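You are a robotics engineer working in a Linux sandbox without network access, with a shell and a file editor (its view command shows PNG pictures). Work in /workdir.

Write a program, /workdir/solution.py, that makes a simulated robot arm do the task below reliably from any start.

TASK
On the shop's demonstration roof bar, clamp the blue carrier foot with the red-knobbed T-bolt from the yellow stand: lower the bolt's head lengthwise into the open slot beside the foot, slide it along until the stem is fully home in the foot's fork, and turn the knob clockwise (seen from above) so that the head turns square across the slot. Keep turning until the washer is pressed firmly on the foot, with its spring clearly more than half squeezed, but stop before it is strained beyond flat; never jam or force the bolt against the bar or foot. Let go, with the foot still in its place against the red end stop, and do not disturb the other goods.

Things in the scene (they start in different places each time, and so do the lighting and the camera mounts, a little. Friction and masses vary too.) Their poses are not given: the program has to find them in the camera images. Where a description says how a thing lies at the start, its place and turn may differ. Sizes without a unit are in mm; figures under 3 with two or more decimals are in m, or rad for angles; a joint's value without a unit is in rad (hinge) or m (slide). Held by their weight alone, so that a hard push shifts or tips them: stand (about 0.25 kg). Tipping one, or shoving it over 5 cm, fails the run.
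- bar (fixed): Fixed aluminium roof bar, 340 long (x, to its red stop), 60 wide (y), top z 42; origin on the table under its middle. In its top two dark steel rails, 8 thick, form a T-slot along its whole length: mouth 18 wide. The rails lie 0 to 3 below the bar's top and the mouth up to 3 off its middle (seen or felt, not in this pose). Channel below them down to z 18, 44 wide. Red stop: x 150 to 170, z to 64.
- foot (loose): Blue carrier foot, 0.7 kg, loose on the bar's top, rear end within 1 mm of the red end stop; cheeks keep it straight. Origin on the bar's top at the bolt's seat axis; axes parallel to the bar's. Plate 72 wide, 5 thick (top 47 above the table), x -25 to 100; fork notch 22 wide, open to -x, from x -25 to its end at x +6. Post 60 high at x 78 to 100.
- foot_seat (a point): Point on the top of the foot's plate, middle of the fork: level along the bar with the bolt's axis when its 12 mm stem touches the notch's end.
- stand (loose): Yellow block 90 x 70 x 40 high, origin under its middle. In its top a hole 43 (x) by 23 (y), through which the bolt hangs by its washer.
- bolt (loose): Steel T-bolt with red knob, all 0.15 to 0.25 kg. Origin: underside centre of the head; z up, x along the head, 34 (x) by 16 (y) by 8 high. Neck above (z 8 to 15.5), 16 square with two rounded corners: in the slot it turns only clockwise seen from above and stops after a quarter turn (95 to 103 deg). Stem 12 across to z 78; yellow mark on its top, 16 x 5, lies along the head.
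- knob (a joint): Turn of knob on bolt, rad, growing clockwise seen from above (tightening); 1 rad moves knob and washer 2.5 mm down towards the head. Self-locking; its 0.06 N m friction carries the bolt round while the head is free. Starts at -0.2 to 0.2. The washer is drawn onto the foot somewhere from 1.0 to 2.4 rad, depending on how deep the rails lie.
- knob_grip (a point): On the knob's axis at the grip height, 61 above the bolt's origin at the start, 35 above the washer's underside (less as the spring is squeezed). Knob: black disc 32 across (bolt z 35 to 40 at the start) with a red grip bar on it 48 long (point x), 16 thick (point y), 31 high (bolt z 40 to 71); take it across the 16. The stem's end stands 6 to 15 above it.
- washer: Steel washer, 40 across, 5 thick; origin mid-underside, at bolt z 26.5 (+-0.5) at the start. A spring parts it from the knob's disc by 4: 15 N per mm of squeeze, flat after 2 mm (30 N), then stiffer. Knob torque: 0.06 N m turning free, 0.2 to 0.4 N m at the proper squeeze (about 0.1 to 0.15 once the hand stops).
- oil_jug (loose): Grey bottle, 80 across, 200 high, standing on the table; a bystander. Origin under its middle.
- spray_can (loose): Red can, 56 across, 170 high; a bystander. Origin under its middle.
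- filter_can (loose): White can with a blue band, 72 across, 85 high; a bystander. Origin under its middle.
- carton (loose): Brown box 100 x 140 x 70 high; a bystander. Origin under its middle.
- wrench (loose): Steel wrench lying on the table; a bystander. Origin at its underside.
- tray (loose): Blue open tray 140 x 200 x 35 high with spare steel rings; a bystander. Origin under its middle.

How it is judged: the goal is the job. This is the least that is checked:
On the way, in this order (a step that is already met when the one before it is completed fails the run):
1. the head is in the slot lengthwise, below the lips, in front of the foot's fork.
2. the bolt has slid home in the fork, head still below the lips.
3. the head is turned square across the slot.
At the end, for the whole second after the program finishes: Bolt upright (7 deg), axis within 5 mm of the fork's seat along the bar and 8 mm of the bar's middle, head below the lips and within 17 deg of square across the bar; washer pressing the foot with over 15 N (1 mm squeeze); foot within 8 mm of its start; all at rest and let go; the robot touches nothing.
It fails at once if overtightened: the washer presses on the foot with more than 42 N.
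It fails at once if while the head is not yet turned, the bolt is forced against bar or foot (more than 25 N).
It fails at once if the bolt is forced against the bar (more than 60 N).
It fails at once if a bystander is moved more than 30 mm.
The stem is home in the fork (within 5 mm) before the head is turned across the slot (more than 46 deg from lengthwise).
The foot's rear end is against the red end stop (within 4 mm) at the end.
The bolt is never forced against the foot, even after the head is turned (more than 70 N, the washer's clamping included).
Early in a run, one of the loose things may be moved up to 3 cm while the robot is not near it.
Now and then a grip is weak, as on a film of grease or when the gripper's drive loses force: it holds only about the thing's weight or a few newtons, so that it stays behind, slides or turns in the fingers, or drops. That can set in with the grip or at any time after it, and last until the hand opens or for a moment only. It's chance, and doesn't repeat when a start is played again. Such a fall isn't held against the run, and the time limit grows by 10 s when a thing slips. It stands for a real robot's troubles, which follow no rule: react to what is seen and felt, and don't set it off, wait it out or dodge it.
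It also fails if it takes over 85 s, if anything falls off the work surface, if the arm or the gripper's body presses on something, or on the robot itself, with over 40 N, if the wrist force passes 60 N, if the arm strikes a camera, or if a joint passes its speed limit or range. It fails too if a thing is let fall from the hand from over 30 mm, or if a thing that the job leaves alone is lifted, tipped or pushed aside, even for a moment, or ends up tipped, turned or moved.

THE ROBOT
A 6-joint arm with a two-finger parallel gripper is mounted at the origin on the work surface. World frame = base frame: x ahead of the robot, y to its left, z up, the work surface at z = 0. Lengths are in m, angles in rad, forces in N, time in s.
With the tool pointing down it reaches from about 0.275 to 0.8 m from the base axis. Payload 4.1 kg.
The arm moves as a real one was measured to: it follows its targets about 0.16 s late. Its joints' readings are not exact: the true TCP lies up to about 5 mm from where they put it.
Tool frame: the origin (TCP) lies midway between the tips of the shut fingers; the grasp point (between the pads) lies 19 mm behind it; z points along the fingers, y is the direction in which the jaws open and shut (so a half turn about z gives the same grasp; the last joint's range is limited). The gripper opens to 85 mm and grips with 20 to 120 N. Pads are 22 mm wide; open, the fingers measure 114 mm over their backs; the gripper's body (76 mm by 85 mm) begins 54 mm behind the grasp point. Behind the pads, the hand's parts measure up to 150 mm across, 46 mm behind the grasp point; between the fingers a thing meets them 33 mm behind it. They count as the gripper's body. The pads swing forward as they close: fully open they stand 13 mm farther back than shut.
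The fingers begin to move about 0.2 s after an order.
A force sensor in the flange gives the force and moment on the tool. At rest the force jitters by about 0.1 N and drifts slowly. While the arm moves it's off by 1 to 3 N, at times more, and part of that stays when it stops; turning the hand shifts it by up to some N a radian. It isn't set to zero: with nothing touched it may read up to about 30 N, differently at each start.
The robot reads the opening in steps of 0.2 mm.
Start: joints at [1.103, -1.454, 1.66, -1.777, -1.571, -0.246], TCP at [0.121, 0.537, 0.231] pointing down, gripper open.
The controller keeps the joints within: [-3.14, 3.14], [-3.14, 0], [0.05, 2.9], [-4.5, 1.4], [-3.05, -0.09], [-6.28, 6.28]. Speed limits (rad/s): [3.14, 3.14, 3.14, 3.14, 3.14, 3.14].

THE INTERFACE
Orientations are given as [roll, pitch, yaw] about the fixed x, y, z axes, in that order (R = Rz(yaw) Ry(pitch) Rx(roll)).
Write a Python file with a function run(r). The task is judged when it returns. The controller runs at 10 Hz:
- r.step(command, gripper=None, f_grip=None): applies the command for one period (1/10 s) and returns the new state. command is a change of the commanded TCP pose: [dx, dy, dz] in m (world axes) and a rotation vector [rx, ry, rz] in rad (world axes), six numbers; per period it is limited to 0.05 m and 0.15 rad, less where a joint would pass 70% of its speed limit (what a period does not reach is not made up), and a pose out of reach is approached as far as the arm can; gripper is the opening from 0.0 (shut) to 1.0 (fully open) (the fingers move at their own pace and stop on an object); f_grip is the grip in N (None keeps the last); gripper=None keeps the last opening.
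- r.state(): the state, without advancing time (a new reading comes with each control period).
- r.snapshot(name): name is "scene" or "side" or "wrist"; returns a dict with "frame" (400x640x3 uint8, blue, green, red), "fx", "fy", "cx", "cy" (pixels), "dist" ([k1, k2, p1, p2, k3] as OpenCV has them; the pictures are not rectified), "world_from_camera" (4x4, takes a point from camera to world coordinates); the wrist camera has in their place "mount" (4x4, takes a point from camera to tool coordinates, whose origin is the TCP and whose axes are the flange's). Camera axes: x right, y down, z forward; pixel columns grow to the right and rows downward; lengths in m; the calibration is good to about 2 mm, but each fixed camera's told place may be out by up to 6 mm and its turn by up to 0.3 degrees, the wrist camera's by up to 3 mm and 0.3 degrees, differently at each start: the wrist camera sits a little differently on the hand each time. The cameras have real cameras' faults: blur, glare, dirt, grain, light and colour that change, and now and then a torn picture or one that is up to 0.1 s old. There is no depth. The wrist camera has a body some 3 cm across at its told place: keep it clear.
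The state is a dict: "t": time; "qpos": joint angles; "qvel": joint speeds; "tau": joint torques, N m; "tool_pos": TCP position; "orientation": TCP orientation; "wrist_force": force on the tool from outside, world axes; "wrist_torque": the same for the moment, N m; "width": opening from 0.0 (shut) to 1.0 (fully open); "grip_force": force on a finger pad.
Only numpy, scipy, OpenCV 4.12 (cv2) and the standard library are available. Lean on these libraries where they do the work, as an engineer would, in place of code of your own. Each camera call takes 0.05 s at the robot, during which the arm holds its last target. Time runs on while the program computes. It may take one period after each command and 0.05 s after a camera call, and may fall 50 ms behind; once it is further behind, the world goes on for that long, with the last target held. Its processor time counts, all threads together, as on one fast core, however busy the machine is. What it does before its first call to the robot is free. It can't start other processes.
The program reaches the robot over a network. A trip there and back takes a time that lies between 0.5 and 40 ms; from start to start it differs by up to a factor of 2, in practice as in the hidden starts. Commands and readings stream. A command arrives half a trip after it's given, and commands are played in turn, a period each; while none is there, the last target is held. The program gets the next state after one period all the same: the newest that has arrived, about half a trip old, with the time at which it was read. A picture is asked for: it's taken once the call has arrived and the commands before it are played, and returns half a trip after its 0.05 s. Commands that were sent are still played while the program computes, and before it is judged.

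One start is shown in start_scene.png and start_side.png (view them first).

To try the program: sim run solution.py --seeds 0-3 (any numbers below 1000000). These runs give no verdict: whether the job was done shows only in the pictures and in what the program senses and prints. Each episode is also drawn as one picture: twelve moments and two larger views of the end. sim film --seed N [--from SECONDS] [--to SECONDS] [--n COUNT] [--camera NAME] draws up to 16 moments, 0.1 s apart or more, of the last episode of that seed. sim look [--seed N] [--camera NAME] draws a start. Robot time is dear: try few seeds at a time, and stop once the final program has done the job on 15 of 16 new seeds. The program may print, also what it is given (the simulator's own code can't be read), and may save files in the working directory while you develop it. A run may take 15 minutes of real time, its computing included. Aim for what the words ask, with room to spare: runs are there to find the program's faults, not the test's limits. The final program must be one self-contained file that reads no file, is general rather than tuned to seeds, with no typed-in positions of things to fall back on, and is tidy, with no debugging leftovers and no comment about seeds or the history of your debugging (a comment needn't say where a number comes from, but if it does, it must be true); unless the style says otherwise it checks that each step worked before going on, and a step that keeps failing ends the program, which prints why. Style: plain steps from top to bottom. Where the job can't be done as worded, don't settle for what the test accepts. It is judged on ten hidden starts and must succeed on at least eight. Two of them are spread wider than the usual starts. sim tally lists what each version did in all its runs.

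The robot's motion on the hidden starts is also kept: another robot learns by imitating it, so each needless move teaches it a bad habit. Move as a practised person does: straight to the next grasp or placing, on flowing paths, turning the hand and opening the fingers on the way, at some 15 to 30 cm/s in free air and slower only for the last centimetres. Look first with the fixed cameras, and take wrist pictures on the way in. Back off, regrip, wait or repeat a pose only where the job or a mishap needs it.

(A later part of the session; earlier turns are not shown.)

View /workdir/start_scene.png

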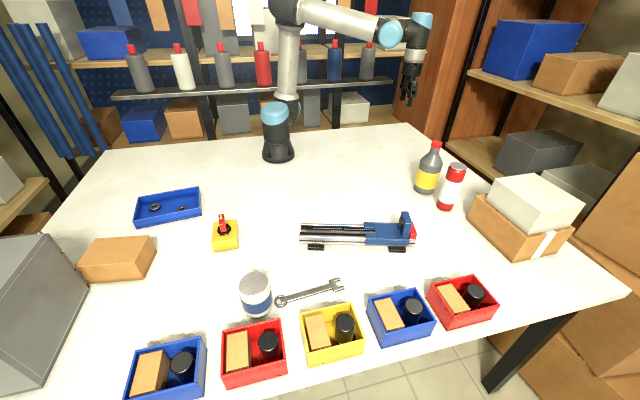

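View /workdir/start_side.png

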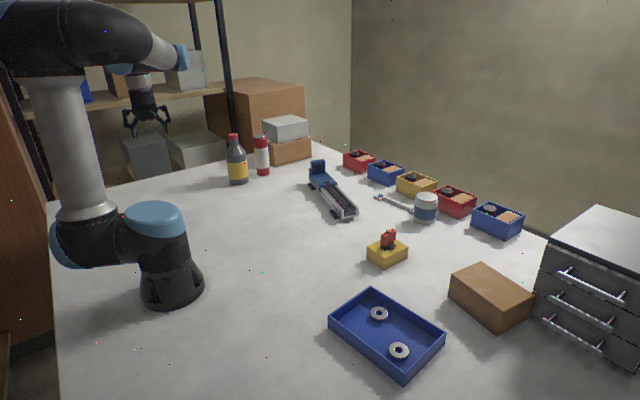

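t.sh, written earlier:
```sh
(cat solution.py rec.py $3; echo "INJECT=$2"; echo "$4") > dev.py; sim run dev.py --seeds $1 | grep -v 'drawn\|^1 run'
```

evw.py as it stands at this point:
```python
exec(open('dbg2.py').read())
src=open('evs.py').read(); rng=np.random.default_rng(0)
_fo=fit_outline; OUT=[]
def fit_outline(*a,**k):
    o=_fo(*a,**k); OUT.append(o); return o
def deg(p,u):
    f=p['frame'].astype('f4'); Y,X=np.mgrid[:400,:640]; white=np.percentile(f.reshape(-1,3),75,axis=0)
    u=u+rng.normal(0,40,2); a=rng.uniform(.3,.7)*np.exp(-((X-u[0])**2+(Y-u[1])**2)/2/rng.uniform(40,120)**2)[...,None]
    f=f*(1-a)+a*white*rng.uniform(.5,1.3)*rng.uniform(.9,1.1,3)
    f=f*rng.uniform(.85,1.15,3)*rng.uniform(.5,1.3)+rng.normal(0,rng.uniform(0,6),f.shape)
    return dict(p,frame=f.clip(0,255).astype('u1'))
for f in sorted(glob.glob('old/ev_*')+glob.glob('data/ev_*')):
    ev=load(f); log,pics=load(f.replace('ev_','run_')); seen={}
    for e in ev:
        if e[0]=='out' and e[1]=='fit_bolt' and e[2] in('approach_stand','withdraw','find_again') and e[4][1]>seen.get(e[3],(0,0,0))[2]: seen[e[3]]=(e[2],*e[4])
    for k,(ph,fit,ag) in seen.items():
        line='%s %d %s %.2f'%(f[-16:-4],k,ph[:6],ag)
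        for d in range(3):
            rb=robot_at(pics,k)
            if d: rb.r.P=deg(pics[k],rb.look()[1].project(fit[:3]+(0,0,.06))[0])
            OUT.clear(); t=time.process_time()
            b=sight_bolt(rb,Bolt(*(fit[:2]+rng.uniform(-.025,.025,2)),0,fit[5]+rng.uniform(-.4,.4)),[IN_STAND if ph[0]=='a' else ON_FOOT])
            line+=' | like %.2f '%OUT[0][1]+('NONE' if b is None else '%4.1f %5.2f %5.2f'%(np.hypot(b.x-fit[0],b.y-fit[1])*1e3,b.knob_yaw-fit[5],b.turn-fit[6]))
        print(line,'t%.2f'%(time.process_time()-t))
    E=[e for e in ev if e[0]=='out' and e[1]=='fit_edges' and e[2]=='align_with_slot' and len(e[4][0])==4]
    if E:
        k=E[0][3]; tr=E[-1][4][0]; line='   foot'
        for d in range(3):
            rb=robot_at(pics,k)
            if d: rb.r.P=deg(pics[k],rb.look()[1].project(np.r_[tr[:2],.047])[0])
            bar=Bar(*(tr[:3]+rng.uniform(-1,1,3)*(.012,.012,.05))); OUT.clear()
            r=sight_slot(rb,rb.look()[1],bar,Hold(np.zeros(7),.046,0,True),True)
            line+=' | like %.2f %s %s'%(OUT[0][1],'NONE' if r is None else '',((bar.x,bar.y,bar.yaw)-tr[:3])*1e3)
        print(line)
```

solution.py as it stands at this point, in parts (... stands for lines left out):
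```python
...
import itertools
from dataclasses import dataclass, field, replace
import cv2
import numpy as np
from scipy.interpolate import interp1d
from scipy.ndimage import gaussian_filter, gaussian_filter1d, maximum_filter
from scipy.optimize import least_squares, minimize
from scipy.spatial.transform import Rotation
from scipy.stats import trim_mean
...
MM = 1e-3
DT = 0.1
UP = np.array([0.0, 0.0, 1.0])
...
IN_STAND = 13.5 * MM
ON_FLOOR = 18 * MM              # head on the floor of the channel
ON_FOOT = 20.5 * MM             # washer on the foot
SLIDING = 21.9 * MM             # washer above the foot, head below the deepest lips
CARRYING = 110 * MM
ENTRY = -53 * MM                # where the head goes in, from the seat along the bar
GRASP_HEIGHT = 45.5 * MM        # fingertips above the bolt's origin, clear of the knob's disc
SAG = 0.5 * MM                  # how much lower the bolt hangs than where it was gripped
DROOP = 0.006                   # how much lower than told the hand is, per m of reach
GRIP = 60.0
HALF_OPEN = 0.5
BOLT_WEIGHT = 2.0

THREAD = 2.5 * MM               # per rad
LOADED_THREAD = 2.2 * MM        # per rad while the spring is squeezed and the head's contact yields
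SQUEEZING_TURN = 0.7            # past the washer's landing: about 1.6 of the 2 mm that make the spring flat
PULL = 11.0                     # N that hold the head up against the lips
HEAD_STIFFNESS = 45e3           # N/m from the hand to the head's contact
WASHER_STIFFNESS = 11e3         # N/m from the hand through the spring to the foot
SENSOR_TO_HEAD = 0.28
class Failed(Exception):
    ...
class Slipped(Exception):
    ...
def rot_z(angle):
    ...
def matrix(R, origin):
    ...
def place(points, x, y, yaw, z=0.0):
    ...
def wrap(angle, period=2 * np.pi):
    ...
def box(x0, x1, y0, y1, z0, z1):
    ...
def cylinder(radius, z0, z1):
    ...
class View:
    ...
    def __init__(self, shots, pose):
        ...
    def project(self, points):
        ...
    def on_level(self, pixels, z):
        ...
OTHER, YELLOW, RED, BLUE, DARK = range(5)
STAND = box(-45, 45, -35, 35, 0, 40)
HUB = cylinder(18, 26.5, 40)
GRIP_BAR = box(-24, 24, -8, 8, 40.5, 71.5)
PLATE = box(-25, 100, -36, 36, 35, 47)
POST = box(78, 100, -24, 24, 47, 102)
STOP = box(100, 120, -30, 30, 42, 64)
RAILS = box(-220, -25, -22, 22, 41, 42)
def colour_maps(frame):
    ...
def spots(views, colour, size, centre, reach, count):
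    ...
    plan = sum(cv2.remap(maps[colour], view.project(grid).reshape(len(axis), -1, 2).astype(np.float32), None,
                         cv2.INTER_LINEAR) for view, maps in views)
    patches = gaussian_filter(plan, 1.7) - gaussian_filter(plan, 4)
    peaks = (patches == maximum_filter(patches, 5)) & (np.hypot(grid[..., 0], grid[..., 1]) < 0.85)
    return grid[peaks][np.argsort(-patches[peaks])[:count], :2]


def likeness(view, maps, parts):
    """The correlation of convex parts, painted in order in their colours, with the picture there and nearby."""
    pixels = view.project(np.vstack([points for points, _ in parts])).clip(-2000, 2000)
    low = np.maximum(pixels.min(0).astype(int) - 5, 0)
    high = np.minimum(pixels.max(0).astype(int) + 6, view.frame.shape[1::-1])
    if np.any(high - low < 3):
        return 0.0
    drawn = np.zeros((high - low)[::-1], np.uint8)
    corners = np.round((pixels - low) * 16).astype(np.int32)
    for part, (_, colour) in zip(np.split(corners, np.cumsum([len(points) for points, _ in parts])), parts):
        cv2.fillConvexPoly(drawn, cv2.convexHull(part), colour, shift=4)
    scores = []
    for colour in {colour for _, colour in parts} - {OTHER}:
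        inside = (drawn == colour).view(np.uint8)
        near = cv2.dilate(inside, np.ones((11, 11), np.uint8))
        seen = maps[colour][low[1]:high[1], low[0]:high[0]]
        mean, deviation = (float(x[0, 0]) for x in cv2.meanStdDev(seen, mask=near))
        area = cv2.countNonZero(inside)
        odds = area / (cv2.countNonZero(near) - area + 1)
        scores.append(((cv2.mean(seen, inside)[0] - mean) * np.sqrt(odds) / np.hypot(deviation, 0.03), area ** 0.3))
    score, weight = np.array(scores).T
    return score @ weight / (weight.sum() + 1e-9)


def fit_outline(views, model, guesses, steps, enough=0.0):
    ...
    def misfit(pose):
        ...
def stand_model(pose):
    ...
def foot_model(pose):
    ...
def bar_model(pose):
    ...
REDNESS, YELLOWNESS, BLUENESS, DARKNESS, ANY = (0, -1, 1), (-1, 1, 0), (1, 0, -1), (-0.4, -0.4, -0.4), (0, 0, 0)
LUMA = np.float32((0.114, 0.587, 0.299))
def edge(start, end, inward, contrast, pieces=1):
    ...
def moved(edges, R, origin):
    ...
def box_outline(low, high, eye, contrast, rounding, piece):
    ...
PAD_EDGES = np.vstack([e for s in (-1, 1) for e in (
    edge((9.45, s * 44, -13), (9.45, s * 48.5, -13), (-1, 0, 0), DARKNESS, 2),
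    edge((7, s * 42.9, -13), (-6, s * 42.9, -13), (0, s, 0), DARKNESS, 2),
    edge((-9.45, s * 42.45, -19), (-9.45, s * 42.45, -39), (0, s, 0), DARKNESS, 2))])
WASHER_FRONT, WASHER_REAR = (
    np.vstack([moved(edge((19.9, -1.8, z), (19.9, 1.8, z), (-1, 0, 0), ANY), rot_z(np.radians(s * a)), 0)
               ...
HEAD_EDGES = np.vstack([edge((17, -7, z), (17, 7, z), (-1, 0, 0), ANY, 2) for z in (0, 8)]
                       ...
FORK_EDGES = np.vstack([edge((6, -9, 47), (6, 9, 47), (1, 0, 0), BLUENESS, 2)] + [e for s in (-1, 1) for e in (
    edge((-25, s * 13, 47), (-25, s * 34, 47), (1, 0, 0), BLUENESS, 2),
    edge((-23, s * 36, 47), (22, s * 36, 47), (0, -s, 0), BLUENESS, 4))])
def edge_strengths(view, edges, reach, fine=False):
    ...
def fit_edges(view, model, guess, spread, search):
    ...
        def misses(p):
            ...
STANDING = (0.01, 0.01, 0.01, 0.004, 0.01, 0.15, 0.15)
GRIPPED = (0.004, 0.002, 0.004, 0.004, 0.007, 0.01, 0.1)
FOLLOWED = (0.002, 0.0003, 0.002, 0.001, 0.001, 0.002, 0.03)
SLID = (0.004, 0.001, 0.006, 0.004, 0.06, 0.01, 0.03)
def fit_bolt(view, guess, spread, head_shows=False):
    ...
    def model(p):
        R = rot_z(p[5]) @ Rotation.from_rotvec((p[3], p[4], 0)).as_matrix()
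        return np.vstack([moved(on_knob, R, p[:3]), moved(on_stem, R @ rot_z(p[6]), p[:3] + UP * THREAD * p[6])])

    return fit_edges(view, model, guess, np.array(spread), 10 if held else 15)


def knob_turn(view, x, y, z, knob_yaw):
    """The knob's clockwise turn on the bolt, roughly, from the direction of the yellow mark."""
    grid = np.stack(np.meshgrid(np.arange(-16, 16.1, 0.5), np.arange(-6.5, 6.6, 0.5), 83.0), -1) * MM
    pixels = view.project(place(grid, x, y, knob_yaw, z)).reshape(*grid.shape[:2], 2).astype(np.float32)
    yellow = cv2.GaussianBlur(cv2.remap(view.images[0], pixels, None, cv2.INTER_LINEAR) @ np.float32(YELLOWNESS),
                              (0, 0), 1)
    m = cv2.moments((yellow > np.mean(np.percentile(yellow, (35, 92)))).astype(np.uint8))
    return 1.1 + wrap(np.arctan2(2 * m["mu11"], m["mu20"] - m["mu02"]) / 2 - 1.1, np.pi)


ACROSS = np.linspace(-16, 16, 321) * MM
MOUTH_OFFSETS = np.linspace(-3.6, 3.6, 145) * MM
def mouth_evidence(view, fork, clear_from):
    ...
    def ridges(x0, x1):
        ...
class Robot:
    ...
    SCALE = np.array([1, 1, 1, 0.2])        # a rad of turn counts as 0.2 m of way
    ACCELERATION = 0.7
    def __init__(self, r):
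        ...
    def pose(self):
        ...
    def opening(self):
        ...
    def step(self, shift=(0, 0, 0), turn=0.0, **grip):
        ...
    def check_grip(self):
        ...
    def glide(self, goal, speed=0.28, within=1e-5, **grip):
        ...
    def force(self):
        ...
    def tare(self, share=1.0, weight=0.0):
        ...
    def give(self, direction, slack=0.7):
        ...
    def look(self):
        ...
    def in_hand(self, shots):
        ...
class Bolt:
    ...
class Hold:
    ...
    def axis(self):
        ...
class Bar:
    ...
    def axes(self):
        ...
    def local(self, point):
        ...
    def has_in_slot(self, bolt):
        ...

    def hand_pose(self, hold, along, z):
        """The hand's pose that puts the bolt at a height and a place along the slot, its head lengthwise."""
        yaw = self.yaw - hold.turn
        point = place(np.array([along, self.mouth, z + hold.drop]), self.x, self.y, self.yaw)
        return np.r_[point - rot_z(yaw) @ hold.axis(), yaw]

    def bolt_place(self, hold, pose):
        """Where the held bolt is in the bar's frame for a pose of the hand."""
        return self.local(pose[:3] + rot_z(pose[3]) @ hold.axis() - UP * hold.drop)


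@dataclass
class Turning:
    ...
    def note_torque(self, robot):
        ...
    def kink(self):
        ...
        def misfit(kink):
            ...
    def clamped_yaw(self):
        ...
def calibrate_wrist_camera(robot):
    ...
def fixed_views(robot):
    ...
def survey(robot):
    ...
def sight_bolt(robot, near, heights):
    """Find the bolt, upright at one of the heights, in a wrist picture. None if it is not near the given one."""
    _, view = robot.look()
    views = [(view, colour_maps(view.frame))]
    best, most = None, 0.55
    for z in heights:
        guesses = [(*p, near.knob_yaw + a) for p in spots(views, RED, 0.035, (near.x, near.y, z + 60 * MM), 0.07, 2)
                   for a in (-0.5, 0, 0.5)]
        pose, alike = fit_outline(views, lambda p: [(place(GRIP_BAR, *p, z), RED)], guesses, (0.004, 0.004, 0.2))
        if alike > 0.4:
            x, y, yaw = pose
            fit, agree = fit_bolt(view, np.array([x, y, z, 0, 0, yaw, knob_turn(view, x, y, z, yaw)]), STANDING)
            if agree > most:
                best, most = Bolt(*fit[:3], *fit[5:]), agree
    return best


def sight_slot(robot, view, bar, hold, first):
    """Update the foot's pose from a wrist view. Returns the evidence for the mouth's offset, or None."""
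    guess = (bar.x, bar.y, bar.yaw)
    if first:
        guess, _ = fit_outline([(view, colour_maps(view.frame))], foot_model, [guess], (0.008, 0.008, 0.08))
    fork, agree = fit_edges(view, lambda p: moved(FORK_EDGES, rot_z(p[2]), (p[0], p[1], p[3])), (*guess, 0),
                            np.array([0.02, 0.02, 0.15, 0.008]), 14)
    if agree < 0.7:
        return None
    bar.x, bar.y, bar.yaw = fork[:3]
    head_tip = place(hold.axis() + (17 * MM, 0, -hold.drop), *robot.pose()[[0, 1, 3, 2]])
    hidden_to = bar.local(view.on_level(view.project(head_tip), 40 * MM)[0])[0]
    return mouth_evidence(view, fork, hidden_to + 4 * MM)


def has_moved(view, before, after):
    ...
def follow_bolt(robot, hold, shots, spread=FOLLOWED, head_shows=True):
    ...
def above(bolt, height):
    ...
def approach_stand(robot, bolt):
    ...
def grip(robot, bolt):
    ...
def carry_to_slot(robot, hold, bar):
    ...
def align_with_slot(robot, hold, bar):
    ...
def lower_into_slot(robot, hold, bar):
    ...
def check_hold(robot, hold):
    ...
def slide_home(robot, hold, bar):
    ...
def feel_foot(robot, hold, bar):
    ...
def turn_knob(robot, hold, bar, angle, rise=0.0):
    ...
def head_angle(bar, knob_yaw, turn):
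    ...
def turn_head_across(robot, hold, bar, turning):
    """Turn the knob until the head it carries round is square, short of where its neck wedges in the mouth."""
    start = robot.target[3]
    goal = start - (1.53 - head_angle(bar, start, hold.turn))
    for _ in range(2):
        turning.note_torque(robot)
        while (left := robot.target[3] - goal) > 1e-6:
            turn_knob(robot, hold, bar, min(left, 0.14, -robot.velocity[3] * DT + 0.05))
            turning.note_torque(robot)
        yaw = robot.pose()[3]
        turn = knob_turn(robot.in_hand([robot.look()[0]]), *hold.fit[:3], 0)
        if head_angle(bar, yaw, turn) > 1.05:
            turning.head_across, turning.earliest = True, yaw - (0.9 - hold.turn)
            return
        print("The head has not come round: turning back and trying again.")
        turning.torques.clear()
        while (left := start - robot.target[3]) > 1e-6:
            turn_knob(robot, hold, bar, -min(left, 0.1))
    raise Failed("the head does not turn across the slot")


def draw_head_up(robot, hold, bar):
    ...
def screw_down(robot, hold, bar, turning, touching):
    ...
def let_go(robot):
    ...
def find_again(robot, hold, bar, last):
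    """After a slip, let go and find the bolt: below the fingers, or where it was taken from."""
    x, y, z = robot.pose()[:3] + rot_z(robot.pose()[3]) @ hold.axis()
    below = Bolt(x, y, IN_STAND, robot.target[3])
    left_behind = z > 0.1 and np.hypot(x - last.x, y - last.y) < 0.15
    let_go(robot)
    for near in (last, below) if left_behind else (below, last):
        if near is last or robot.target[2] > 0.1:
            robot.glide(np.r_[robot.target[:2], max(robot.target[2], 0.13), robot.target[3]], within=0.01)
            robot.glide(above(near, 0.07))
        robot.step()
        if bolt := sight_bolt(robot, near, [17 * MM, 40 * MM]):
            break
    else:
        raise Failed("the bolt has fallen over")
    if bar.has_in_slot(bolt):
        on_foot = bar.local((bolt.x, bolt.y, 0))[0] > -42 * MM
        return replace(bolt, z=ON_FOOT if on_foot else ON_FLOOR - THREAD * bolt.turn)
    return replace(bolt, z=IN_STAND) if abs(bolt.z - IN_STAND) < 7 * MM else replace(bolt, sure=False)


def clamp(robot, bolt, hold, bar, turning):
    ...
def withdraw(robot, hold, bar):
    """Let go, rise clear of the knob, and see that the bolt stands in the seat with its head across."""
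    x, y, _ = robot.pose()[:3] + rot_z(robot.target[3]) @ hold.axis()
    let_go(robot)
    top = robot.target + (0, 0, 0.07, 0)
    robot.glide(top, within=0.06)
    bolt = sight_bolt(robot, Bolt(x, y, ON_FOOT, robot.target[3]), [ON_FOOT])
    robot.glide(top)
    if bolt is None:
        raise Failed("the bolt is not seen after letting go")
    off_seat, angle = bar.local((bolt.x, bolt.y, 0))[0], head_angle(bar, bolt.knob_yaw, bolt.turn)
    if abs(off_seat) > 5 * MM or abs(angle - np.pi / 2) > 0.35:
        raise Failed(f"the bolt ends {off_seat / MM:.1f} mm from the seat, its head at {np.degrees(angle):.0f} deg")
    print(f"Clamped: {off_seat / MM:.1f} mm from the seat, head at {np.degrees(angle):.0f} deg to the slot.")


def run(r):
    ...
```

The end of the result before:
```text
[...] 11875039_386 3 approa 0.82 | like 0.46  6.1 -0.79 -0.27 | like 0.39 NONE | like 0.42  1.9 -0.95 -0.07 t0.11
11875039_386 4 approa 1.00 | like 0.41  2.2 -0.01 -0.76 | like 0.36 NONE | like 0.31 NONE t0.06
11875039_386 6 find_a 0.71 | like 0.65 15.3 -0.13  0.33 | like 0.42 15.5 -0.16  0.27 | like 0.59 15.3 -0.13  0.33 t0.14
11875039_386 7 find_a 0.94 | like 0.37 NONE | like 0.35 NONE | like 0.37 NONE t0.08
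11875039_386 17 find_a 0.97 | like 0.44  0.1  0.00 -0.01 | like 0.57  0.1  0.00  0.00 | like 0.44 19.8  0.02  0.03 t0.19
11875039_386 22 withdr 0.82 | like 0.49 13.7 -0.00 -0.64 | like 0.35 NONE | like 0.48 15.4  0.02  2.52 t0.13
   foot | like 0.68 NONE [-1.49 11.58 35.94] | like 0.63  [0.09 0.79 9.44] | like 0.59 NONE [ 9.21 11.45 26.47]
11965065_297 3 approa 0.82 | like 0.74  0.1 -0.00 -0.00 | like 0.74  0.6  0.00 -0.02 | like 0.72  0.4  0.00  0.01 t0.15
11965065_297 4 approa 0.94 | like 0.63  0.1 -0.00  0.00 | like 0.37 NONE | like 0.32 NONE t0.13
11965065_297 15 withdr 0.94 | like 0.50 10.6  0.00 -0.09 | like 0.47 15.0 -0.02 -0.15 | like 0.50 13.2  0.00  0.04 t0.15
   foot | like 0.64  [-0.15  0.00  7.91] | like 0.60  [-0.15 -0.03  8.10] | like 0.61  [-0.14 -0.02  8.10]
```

```bash
cd /workdir && python3 - <<'E'
s=open('solution.py').read()
def rep(a,b):
    global s
    assert s.count(a)==1,(s.count(a),a); s=s.replace(a,b)
rep('''def likeness(view''','''def slid(view, maps, model, guess, reach):
    """A guessed x, y, yaw of a model of one colour, shifted by up to reach to where it covers that colour best."""
    parts = model(guess)
    seen = maps[parts[0][1]][::3, ::3]
    drawn = np.zeros_like(seen)
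    for points, _ in parts:
        cv2.fillConvexPoly(drawn, cv2.convexHull(np.int32(view.project(points).clip(-2000, 2000) / 3 + 0.5)), 1)
    if not drawn.any():
        return guess
    pattern = drawn - cv2.GaussianBlur(drawn, (0, 0), 4)
    middle = parts[0][0].mean(0)
    n = int(reach * view.K[0, 0] / np.linalg.norm(middle - view.eye) / 3)
    fits = cv2.matchTemplate(np.pad(seen, n, mode="edge"), pattern, cv2.TM_CCOEFF)
    shift = 3 * (np.array(cv2.minMaxLoc(fits)[3]) - n)
    return np.r_[guess[:2] + (view.on_level(view.project(middle) + shift, middle[2])[0] - middle)[:2], guess[2]]


def likeness(view''')
a=s.index("    views = [(view, colour_maps(view.frame))]\n    best"); b=s.index("        if alike > 0.4:")
s=s[:a]+'''    maps = colour_maps(view.frame)
    best, most = None, 0.55
    for z in heights:
        def model(pose):
            return [(place(GRIP_BAR, *pose, z), RED)]

        guesses = [slid(view, maps, model, np.array([near.x, near.y, near.knob_yaw + a]), 0.055)
                   for a in (-0.6, -0.3, 0, 0.3, 0.6)]
        pose, alike = fit_outline([(view, maps)], model, guesses, (0.002, 0.002, 0.15))
'''+s[b:]
rep('''        guess, _ = fit_outline([(view, colour_maps(view.frame))], foot_model, [guess], (0.008, 0.008, 0.08))
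''','''        maps = colour_maps(view.frame)
        guesses = [slid(view, maps, foot_model, guess + (0, 0, a), 0.03) for a in (-0.07, 0, 0.07)]
        guess, _ = fit_outline([(view, maps)], foot_model, guesses, (0.002, 0.002, 0.04))
''')
rep("    guess = (bar.x, bar.y, bar.yaw)\n","    guess = np.array([bar.x, bar.y, bar.yaw])\n")
open('solution.py','w').write(s)
E
python3 evw.py
```

```text
11753613_349 3 approa 0.91 | like 0.68  0.0 -0.00  0.00 | like 0.50  0.5 -0.00  0.03 | like 0.55  0.2 -0.01  0.02 t0.17
11753613_349 4 approa 0.88 | like 0.69  0.0 -0.00  0.00 | like 0.62  0.1  0.00 -0.00 | like 0.64  0.2  0.00 -0.03 t0.30
11753613_349 14 find_a 0.76 | like 0.69  0.1  0.00  0.00 | like 0.56  0.9  0.03 -0.03 | like 0.54  1.2  0.03 -0.02 t0.29
11753613_349 19 find_a 0.76 | like 0.65  0.0  0.00 -0.00 | like 0.50  0.5 -0.00 -0.01 | like 0.59  0.8 -0.00 -0.06 t0.25
11753613_349 21 withdr 0.88 | like 0.65  0.0 -0.00 -0.00 | like 0.62  1.8 -0.01 -3.11 | like 0.59  0.8 -0.01 -2.91 t0.26
   foot | like 0.58  [-0.67  0.44 10.87] | like 0.46  [-0.69  0.22 17.96] | like 0.58  [-0.69  0.38  8.90]
11756072_338 3 approa 0.88 | like 0.66  0.0  0.00 -0.00 | like 0.64  0.9  0.00  0.04 | like 0.68  0.1 -0.00 -0.02 t0.26
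11756072_338 4 approa 0.94 | like 0.56  0.0 -0.00 -0.00 | like 0.47  0.2 -0.00  0.02 | like 0.47  0.2  0.00  0.04 t0.22
11756072_338 16 find_a 0.91 | like 0.66  0.0  0.00 -0.00 | like 0.53  0.5  0.00  0.06 | like 0.49  0.9 -0.00  0.08 t0.30
11756072_338 18 withdr 0.85 | like 0.61  0.0 -0.00  0.00 | like 0.57  0.1  0.02 -2.23 | like 0.57  0.6  0.01 -2.37 t0.27
   foot | like 0.60  [ 0.80  0.59 -6.29] | like 0.50  [ 0.76  0.44 -6.26] | like 0.51  [ 0.81  0.62 -7.14]
11756072_385 3 approa 0.85 | like 0.66  0.0  0.00 -0.00 | like 0.65  0.0  0.00 -0.01 | like 0.65  0.5  0.00 -0.02 t0.19
11756072_385 4 approa 0.94 | like 0.57  0.0  0.00 -0.00 | like 0.52  0.1  0.00  0.01 | like 0.47  0.1  0.00  0.03 t0.20
11756072_385 16 find_a 0.97 | like 0.66  0.0  0.00 -0.00 | like 0.57  0.1 -0.00 -0.00 | like 0.63  0.1  0.00 -0.01 t0.22
11756072_385 18 find_a 0.85 | like 0.65  0.2  0.02 -0.07 | like 0.55  0.3  0.01  0.01 | like 0.62  0.4  0.01 -0.00 t0.26
11756072_385 20 find_a 1.00 | like 0.61  0.3 -0.00  0.00 | like 0.61  0.6  0.01 -0.00 | like 0.59  0.6  0.00 -0.02 t0.27
11756072_385 22 find_a 0.82 | like 0.63  0.0 -0.00 -0.00 | like 0.57  1.2 -0.00  0.08 | like 0.63  0.1  0.00  0.00 t0.33
11756072_385 24 withdr 0.76 | like 0.61  0.0  0.00  0.00 | like 0.60  0.1  0.00  0.01 | like 0.50  2.1  0.01 -2.53 t0.25
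   foot | like 0.60  [ 0.80  0.44 -6.18] | like 0.54  [ 0.93  0.82 -6.19] | like 0.57  [0.83 0.31 0.21]
11875039_336 3 approa 0.82 | like 0.66  0.0 -0.00 -0.00 | like 0.60  0.5 -0.01 -0.01 | like 0.58  0.3 -0.00  0.01 t0.21
11875039_336 4 approa 1.00 | like 0.62  0.0  0.00 -0.00 | like 0.46  0.0  0.00 -0.01 | like 0.59  0.1  0.00  0.00 t0.30
11875039_336 6 find_a 0.97 | like 0.62  0.0  0.00 -0.00 | like 0.59  0.1 -0.00  0.02 | like 0.61  0.1 -0.00 -0.00 t0.30
11875039_336 18 withdr 0.71 | like 0.60  0.5 -0.00 -0.01 | like 0.57  4.2  0.00  0.21 | like 0.51  7.0 -0.00  0.37 t0.25
   foot | like 0.64  [-0.08  0.21  7.43] | like 0.59  [0.39 0.30 9.63] | like 0.61  [0.39 0.27 2.37]
11919520_316 3 approa 0.88 | like 0.66  0.0  0.00 -0.00 | like 0.59  0.1 -0.00  0.02 | like 0.57  0.2 -0.00 -0.03 t0.30
11919520_316 4 approa 0.94 | like 0.65  0.0 -0.00  0.00 | like 0.59  0.0  0.00 -0.00 | like 0.53  0.3 -0.00 -0.00 t0.23
11919520_316 16 find_a 1.00 | like 0.64  0.0  0.00 -0.00 | like 0.59  0.0 -0.00  0.00 | like 0.58  0.2 -0.00 -0.02 t0.29
11919520_316 18 withdr 0.85 | like 0.64  0.0 -0.00  0.00 | like 0.60  2.4 -0.01 -0.04 | like 0.58  1.1 -0.00 -2.73 t0.28
   foot | like 0.53  [ 0.75  0.71 21.83] | like 0.44  [ 0.81  0.87 16.35] | like 0.47  [ 0.85  0.73 20.03]
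11919520_361 3 approa 0.88 | like 0.68  0.0 -0.00  0.00 | like 0.43  0.6 -0.02 -0.02 | like 0.69  0.3  0.00 -0.02 t0.28
11919520_361 4 approa 0.97 | like 0.63  0.0  0.00  0.00 | like 0.62  0.2  0.00 -0.03 | like 0.59  0.0  0.00  0.01 t0.22
11919520_361 16 find_a 0.94 | like 0.64  0.0 -0.00 -0.01 | like 0.61  0.1 -0.00 -0.03 | like 0.62  0.1  0.00  0.00 t0.27
11919520_361 18 find_a 0.88 | like 0.64  0.0  0.00  0.00 | like 0.47  0.5  0.02 -2.25 | like 0.40  0.9  0.00 -1.92 t0.28
11919520_361 20 withdr 0.79 | like 0.67  0.0 -0.00  0.00 | like 0.49  0.2 -0.00  0.01 | like 0.60  0.3  0.00  0.00 t0.27
   foot | like 0.52  [0.74 1.55 9.67] | like 0.41  [-0.24  1.32  3.21] | like 0.51  [-0.27  0.54 -0.56]
11574489_291 3 approa 0.91 | like 0.64  0.4 -0.00  0.04 | like 0.70  0.2 -0.01  0.05 | like 0.61  0.3 -0.00 -0.01 t0.25
11574489_291 4 approa 0.97 | like 0.67  0.0 -0.00  0.00 | like 0.67  0.1  0.00  0.01 | like 0.67  0.0  0.00 -0.00 t0.31
11574489_291 15 withdr 0.97 | like 0.69  0.3 -0.00 -0.00 | like 0.61  0.1 -0.00 -0.00 | like 0.63  0.6  0.00 -0.00 t0.24
   foot | like 0.53 NONE [  1.78 -11.81  44.42] | like 0.40 NONE [-11.94   1.18 -31.64] | like 0.46 NONE [  8.75  -2.95 -22.85]
11579364_162 3 approa 0.93 | like 0.56  1.0  0.02 -0.03 | like 0.37 NONE | like 0.57  0.7  0.01 -0.03 t0.22
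11579364_162 4 approa 0.96 | like 0.65  0.1  0.00 -0.00 | like 0.61  0.1  0.00 -0.00 | like 0.57  0.3 -0.01  0.01 t0.28
11579364_162 15 withdr 0.75 | like 0.65 10.6 -0.00  0.24 | like 0.40 12.3 -0.01  0.25 | like 0.52 12.0 -0.01  0.25 t0.30
   foot | like 0.49 NONE [-0.57 -5.96 27.71] | like 0.44 NONE [  3.36  -2.02 -22.60] | like 0.50 NONE [-2.39  3.98 39.31]
11579364_295 3 approa 0.91 | like 0.56  0.4 -0.02  0.09 | like 0.51  0.7  0.02  0.11 | like 0.46  0.1  0.01  0.02 t0.20
11579364_295 4 approa 0.97 | like 0.63  0.1 -0.00  0.02 | like 0.60  0.1  0.00  0.02 | like 0.56  0.2  0.00 -0.01 t0.29
11579364_295 15 withdr 0.91 | like 0.65  0.0 -0.00  0.00 | like 0.61  0.3 -0.00  0.19 | like 0.57  0.1 -0.00 -0.01 t0.26
   foot | like 0.55  [ 0.44 -0.82 -3.69] | like 0.49  [ 0.39 -0.83 -7.54] | like 0.52  [ 0.71 -0.74  9.61]
11651603_299 3 approa 0.97 | like 0.47 NONE | like 0.53  0.1  0.00  0.01 | like 0.54  0.2 -0.00  0.01 t0.25
11651603_299 4 approa 0.94 | like 0.58  0.0  0.00 -0.00 | like 0.54  0.1  0.00  0.00 | like 0.54  0.2 -0.01  0.03 t0.17
11651603_299 15 withdr 0.88 | like 0.61  0.1  0.00 -0.00 | like 0.59  2.3 -0.01 -2.61 | like 0.59  0.2  0.00 -0.00 t0.28
   foot | like 0.52 NONE [ 0.10  1.90 -0.33] | like 0.49 NONE [ 0.72 -7.63 25.73] | like 0.48 NONE [ -3.92 -11.03  26.98]
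11663568_175 3 approa 0.86 | like 0.60  0.8 -0.03  0.01 | like 0.56  0.8 -0.01  0.00 | like 0.57  0.9 -0.00 -0.01 t0.29
11663568_175 4 approa 0.82 | like 0.60  0.8  0.01 -0.01 | like 0.56  0.8  0.01 -0.01 | like 0.60  0.8  0.01 -0.01 t0.28
11663568_175 15 withdr 0.79 | like 0.65 11.8 -0.05 -0.01 | like 0.61 12.0 -0.05 -0.06 | like 0.59 11.8 -0.05  0.00 t0.23
   foot | like 0.54 NONE [ -6.72  11.21 -20.03] | like 0.50 NONE [ 0.43 -9.06 47.35] | like 0.43 NONE [-9.90  5.44 45.50]
11697061_199 3 approa 0.75 | like 0.63  0.5 -0.01  0.06 | like 0.58  0.6 -0.06  0.05 | like 0.50  1.2 -0.04  0.04 t0.25
11697061_199 4 approa 0.82 | like 0.62  5.6  0.01 -0.03 | like 0.55  5.7  0.00  0.00 | like 0.54  5.5 -0.00  0.00 t0.20
11697061_199 14 find_a 0.82 | like 0.66  1.0 -0.02  0.02 | like 0.47  1.2 -0.02  0.01 | like 0.57  1.5  0.02 -0.02 t0.24
11697061_199 19 withdr 0.61 | like 0.61 12.3 -0.00 -0.12 | like 0.63 12.3 -0.00 -0.13 | like 0.55 12.0 -0.00 -0.09 t0.23
   foot | like 0.53 NONE [ 0.53  4.31 41.08] | like 0.53 NONE [ -1.69   2.46 -15.93] | like 0.50 NONE [ -3.34  -8.51 -29.61]
11697061_306 3 approa 0.88 | like 0.64  0.0  0.00 -0.00 | like 0.58  0.5 -0.00 -0.05 | like 0.60  0.8 -0.01 -0.07 t0.25
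11697061_306 4 approa 0.91 | like 0.62  0.0 -0.00 -0.01 | like 0.54  0.1  0.00 -0.00 | like 0.56  0.1  0.00  0.01 t0.26
11697061_306 15 withdr 0.76 | like 0.62  0.0  0.00  0.00 | like 0.47  1.0 -0.01  0.03 | like 0.59  0.0 -0.00  0.01 t0.30
   foot | like 0.54  [0.95 0.34 1.74] | like 0.46  [ 0.28  0.41 -0.08] | like 0.59  [0.97 0.32 0.75]
11761306_328 3 approa 0.82 | like 0.71  0.0  0.00 -0.00 | like 0.69  0.4 -0.01  0.01 | like 0.64  0.2  0.01 -0.02 t0.25
11761306_328 4 approa 0.94 | like 0.62  0.0  0.00 -0.00 | like 0.62  0.0 -0.00 -0.00 | like 0.59  0.3 -0.00 -0.01 t0.25
11761306_328 16 find_a 0.82 | like 0.64  0.4  0.00  0.02 | like 0.60  0.3 -0.00  0.02 | like 0.60  0.5  0.00  0.02 t0.25
11761306_328 18 withdr 0.82 | like 0.64  0.0 -0.00 -0.00 | like 0.62  0.4 -0.01 -0.00 | like 0.61  0.3 -0.00 -0.03 t0.33
   foot | like 0.51  [0.04 0.29 9.11] | like 0.49  [-0.06  0.25 -6.39] | like 0.48  [ 0.16  0.16 -3.92]
11819741_310 3 approa 0.97 | like 0.62  0.0 -0.00 -0.00 | like 0.65  0.1  0.00 -0.04 | like 0.66  0.2  0.00 -0.04 t0.26
11819741_310 4 approa 0.94 | like 0.57  0.0 -0.00  0.01 | like 0.53  0.0  0.00  0.08 | like 0.58  0.1 -0.00  0.00 t0.20
11819741_310 15 withdr 0.76 | like 0.63  0.0  0.00 -0.00 | like 0.57  1.5 -0.00  0.14 | like 0.60  0.3 -0.01  0.09 t0.24
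   foot | like 0.60  [  2.09  -1.66 -10.68] | like 0.45  [ 2.02 -1.66 -7.00] | like 0.61  [  2.18  -1.67 -10.05]
11873668_295 3 approa 0.88 | like 0.61  0.1  0.00 -0.00 | like 0.56  1.2 -0.01 -0.01 | like 0.61  0.2 -0.00  0.00 t0.20
11873668_295 4 approa 0.91 | like 0.59  0.0  0.00 -0.00 | like 0.31 NONE | like 0.51  0.1 -0.00  0.03 t0.26
11873668_295 15 withdr 0.79 | like 0.63  0.0  0.00  0.00 | like 0.61  0.6  0.01 -0.02 | like 0.39 NONE t0.26
   foot | like 0.57  [-1.10  0.45 16.66] | like 0.47  [-1.02  0.27 11.51] | like 0.50  [-0.92  0.31 18.49]
11875039_386 3 approa 0.82 | like 0.66  0.0 -0.00  0.01 | like 0.56  0.4 -0.02 -0.07 | like 0.57  0.9  0.00  0.06 t0.25
11875039_386 4 approa 1.00 | like 0.62  0.0  0.00  0.00 | like 0.61  0.0  0.00  0.00 | like 0.54  0.0 -0.00 -0.00 t0.24
11875039_386 6 find_a 0.71 | like 0.65 15.3 -0.13  0.33 | like 0.42 15.2 -0.14  0.36 | like 0.59 15.1 -0.13  0.33 t0.31
11875039_386 7 find_a 0.94 | like 0.56  0.0 -0.00  0.00 | like 0.53  0.2 -0.00  0.03 | like 0.41  0.2 -0.00  0.01 t0.27
11875039_386 17 find_a 0.97 | like 0.63  0.1  0.00 -0.01 | like 0.57  0.1  0.00  0.00 | like 0.63  0.1  0.00 -0.00 t0.28
11875039_386 22 withdr 0.82 | like 0.59  5.4 -0.01  0.23 | like 0.51  4.0 -0.01  0.30 | like 0.57  4.3 -0.01  0.22 t0.27
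   foot | like 0.63  [-0.02  0.25  6.94] | like 0.63  [0.09 0.79 9.43] | like 0.60 NONE [ 9.21 11.45 26.47]
11965065_297 3 approa 0.82 | like 0.75  0.1 -0.00 -0.00 | like 0.74  0.7  0.00 -0.02 | like 0.72  0.4  0.00  0.01 t0.22
11965065_297 4 approa 0.94 | like 0.64  0.1 -0.00  0.00 | like 0.62  0.0 -0.00 -0.00 | like 0.63  0.1  0.00 -0.00 t0.22
11965065_297 15 withdr 0.94 | like 0.64  0.7 -0.00  0.01 | like 0.57  0.7 -0.00  0.02 | like 0.63  0.4 -0.00  0.01 t0.30
   foot | like 0.64  [-0.14 -0.03  8.18] | like 0.61  [-0.15 -0.03  8.00] | like 0.61  [-0.14 -0.02  8.13]
```

```bash
cd /workdir && python3 - <<'E'
s=open('solution.py').read()
def rep(a,b):
    global s
    assert s.count(a)==1,(s.count(a),a); s=s.replace(a,b)
rep("for a in (-0.6, -0.3, 0, 0.3, 0.6)]","for a in (-0.4, 0, 0.4)]")
rep("if alike > 0.4:\n            x, y, yaw = pose\n            fit, agree = fit_bolt(view, np.array([x, y, z, 0, 0, yaw, knob_turn(view, x, y, z, yaw)]), STANDING)",
"if alike > 0.35:\n            x, y, yaw = pose\n            turn = knob_turn(view, x, y, z, yaw, near.turn)\n            fit, agree = fit_bolt(view, np.array([x, y, z, 0, 0, yaw, turn]), STANDING)")
rep("def knob_turn(view, x, y, z, knob_yaw):","def knob_turn(view, x, y, z, knob_yaw, expected):")
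rep("np.arange(-6.5, 6.6, 0.5), 83.0), -1) * MM\n    pixels = view.project(place(grid, x, y, knob_yaw, z))","np.arange(-6.5, 6.6, 0.5), 81.0), -1) * MM\n    pixels = view.project(place(grid, x, y, knob_yaw, z + THREAD * expected))")
rep("pixels = view.project(place(grid, x, y, knob_yaw, z + THREAD * expected)).reshape(*grid.shape[:2], 2).astype(np.float32)",
"pixels = view.project(place(grid, x, y, knob_yaw, z + THREAD * expected))\n    pixels = pixels.reshape(*grid.shape[:2], 2).astype(np.float32)")
rep('return 1.1 + wrap(np.arctan2(2 * m["mu11"], m["mu20"] - m["mu02"]) / 2 - 1.1, np.pi)','return expected + wrap(np.arctan2(2 * m["mu11"], m["mu20"] - m["mu02"]) / 2 - expected, np.pi)')
rep("*hold.fit[:3], 0)","*hold.fit[:3], 0, hold.turn)")
rep('''    def bolt_place(self, hold, pose):''','''    def bolt_below(self, hold, pose):
        """The bolt resting below the hand, its knob turned on it by as much as the hand is past the head's stop."""
        x, y, _ = pose[:3] + rot_z(pose[3]) @ hold.axis()
        return Bolt(x, y, ON_FOOT, pose[3], max(self.yaw - pose[3] - HEAD_STOP, hold.turn))

    def bolt_place(self, hold, pose):''')
rep('''THREAD = 2.5 * MM ''','''HEAD_STOP = 1.73                # turn of the head at which its neck wedges in the mouth
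THREAD = 2.5 * MM ''')
rep('''    x, y, z = robot.pose()[:3] + rot_z(robot.pose()[3]) @ hold.axis()
    below = Bolt(x, y, IN_STAND, robot.target[3])
    left_behind = z > 0.1 and np.hypot(x - last.x, y - last.y) < 0.15
''','''    below = bar.bolt_below(hold, robot.pose())
    left_behind = robot.target[2] > 0.1 and np.hypot(below.x - last.x, below.y - last.y) < 0.15
''')
rep('''    x, y, _ = robot.pose()[:3] + rot_z(robot.target[3]) @ hold.axis()
    let_go(robot)
''','''    below = bar.bolt_below(hold, robot.pose())
    let_go(robot)
''')
rep("sight_bolt(robot, Bolt(x, y, ON_FOOT, robot.target[3]), [ON_FOOT])","sight_bolt(robot, below, [ON_FOOT])")
open('solution.py','w').write(s)
E
sed -i 's/fit\[5\]+rng.uniform(-.4,.4))/fit[5]+rng.uniform(-.4,.4),fit[6]+rng.uniform(-.2,.2))/' evw.py; python3 evw.py | grep -v foot | awk '{n++; bad=0; if ($0 ~ /NONE/) bad=1; for(i=1;i<=NF;i++) if($i=="like" && $(i+2)!="NONE" && ($(i+2)>2.5 || $(i+4)>0.2 || $(i+4)<-0.2)) bad=1; if(bad) print} END{print n}'
bash t.sh 21-23 None
```

```text
11756072_338 18 withdr 0.85 | like 0.62  0.0 -0.00  0.00 | like 0.39  1.9  0.04  0.32 | like 0.54  0.8 -0.00  0.27 t0.14
11756072_385 22 find_a 0.82 | like 0.63  0.0 -0.00 -0.00 | like 0.62  1.0 -0.00  0.01 | like 0.46  0.8  0.00  1.87 t0.26
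11756072_385 24 withdr 0.76 | like 0.61  0.0  0.00  0.00 | like 0.57  0.0  0.00  0.00 | like 0.54  0.5 -0.00  0.53 t0.20
11875039_336 18 withdr 0.71 | like 0.60  1.5  0.00 -0.01 | like 0.59  6.4 -0.00  0.39 | like 0.56  1.0 -0.00 -0.02 t0.14
11919520_316 18 withdr 0.85 | like 0.65  0.0 -0.00  0.00 | like 0.52  0.3  0.00  0.22 | like 0.56  0.4 -0.00  0.24 t0.24
11919520_361 20 withdr 0.79 | like 0.67  0.0  0.00  0.00 | like 0.55  0.1  0.00 -0.01 | like 0.49  0.1  0.00  0.23 t0.23
11579364_162 15 withdr 0.75 | like 0.65 10.6 -0.00  0.24 | like 0.54 10.6 -0.00  0.30 | like 0.35 NONE t0.11
11579364_295 15 withdr 0.91 | like 0.65  0.0 -0.00  0.00 | like 0.60  0.2 -0.00  0.55 | like 0.63  0.1 -0.00  0.00 t0.23
11663568_175 15 withdr 0.79 | like 0.65 11.8 -0.05 -0.01 | like 0.64 12.1 -0.05 -0.07 | like 0.52 11.5 -0.04 -0.04 t0.24
11697061_199 4 approa 0.82 | like 0.62  5.6  0.01 -0.04 | like 0.57  5.6  0.00 -0.03 | like 0.56  5.5  0.00 -0.03 t0.22
11697061_199 19 withdr 0.61 | like 0.61 12.2 -0.00 -0.12 | like 0.61 12.6  0.00 -0.08 | like 0.52 11.9  0.00 -0.14 t0.24
11697061_306 15 withdr 0.76 | like 0.62  0.0  0.00  0.00 | like 0.47  2.5 -0.01  0.70 | like 0.60  0.2 -0.00  0.07 t0.24
11761306_328 16 find_a 0.82 | like 0.64  0.0 -0.00  0.00 | like 0.56  0.1  0.00 -0.00 | like 0.39  0.9 -0.00  0.26 t0.20
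11819741_310 15 withdr 0.76 | like 0.63  1.2 -0.00  0.38 | like 0.54  0.5  0.00 -0.06 | like 0.42  5.0 -0.25  0.44 t0.16
11875039_386 6 find_a 0.71 | like 0.65 15.3 -0.13  0.33 | like 0.48 15.3 -0.13  0.32 | like 0.50 15.6 -0.16  0.19 t0.12
11875039_386 22 withdr 0.82 | like 0.49  1.8 -0.10  0.04 | like 0.44  5.8 -0.27  0.29 | like 0.43  3.7 -0.04 -0.08 t0.17
70
seed 21: ran (21.89 s, 0.89 s of it while the program computed)
  peaks (forces smoothed over 0.04 s; joint_speed as a share of its limit): {'wrist_N': 14.6, 'joint_speed': 0.44}
  printed:
    touch err -0.01 mouth -1.70 turn 0.160 axis [-0.91 -0.14  0.  ]
    past kink 0.72 past height 0.70 landings [0.95 0.7  0.71 0.71 0.7  0.69 0.69 0.7  0.7  0.7 ]
    Clamped: 0.3 mm from the seat, head at 101 deg to the slot.
    survey@0.0 approa@0.0 grip@4.8 carry_@5.7 align_@7.7 lower_@9.0 slide_@11.0 feel_f@13.4 turn_h@14.4 draw_h@15.6 screw_@16.6 withdr@19.6
    data/run_11643166_188.pkl
seed 22: ran (21.91 s, 0.7 s of it while the program computed)
  peaks (forces smoothed over 0.04 s; joint_speed as a share of its limit): {'wrist_N': 17.96, 'joint_speed': 0.44}
  printed:
    touch err -0.01 mouth 3.40 turn -0.049 axis [-0.95 -0.16  0.  ]
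    past kink 0.72 past height 0.70 landings [0.79 0.77 0.76 0.75 0.71 0.72 0.7  0.69 0.69 0.69 0.69]
    Clamped: 1.3 mm from the seat, head at 87 deg to the slot.
    survey@0.0 approa@0.0 grip@4.6 carry_@5.5 align_@7.7 lower_@8.9 slide_@11.0 feel_f@13.3 turn_h@14.4 draw_h@15.6 screw_@16.7 withdr@19.7
    data/run_11755147_190.pkl
seed 23: ran (22.7 s, 0.59 s of it while the program computed)
  peaks (forces smoothed over 0.04 s; joint_speed as a share of its limit): {'wrist_N': 19.25, 'joint_speed': 0.44}
  printed:
    The head has met the rails: trying again beside.
    The head has met the rails: trying again beside.
    touch err 0.01 mouth 2.25 turn -0.203 axis [-0.31 -0.2   0.  ]
    past kink 0.76 past height 0.66 landings [0.89 0.73 0.64 0.63 0.64 0.65 0.64 0.66 0.64]
    Clamped: -0.1 mm from the seat, head at 101 deg to the slot.
    survey@0.0 approa@0.0 grip@4.9 carry_@5.7 align_@8.1 lower_@9.3 slide_@12.7 feel_f@14.9 turn_h@16.0 draw_h@17.2 screw_@18.1 withdr@20.4
    data/run_11696202_199.pkl
3 run
```

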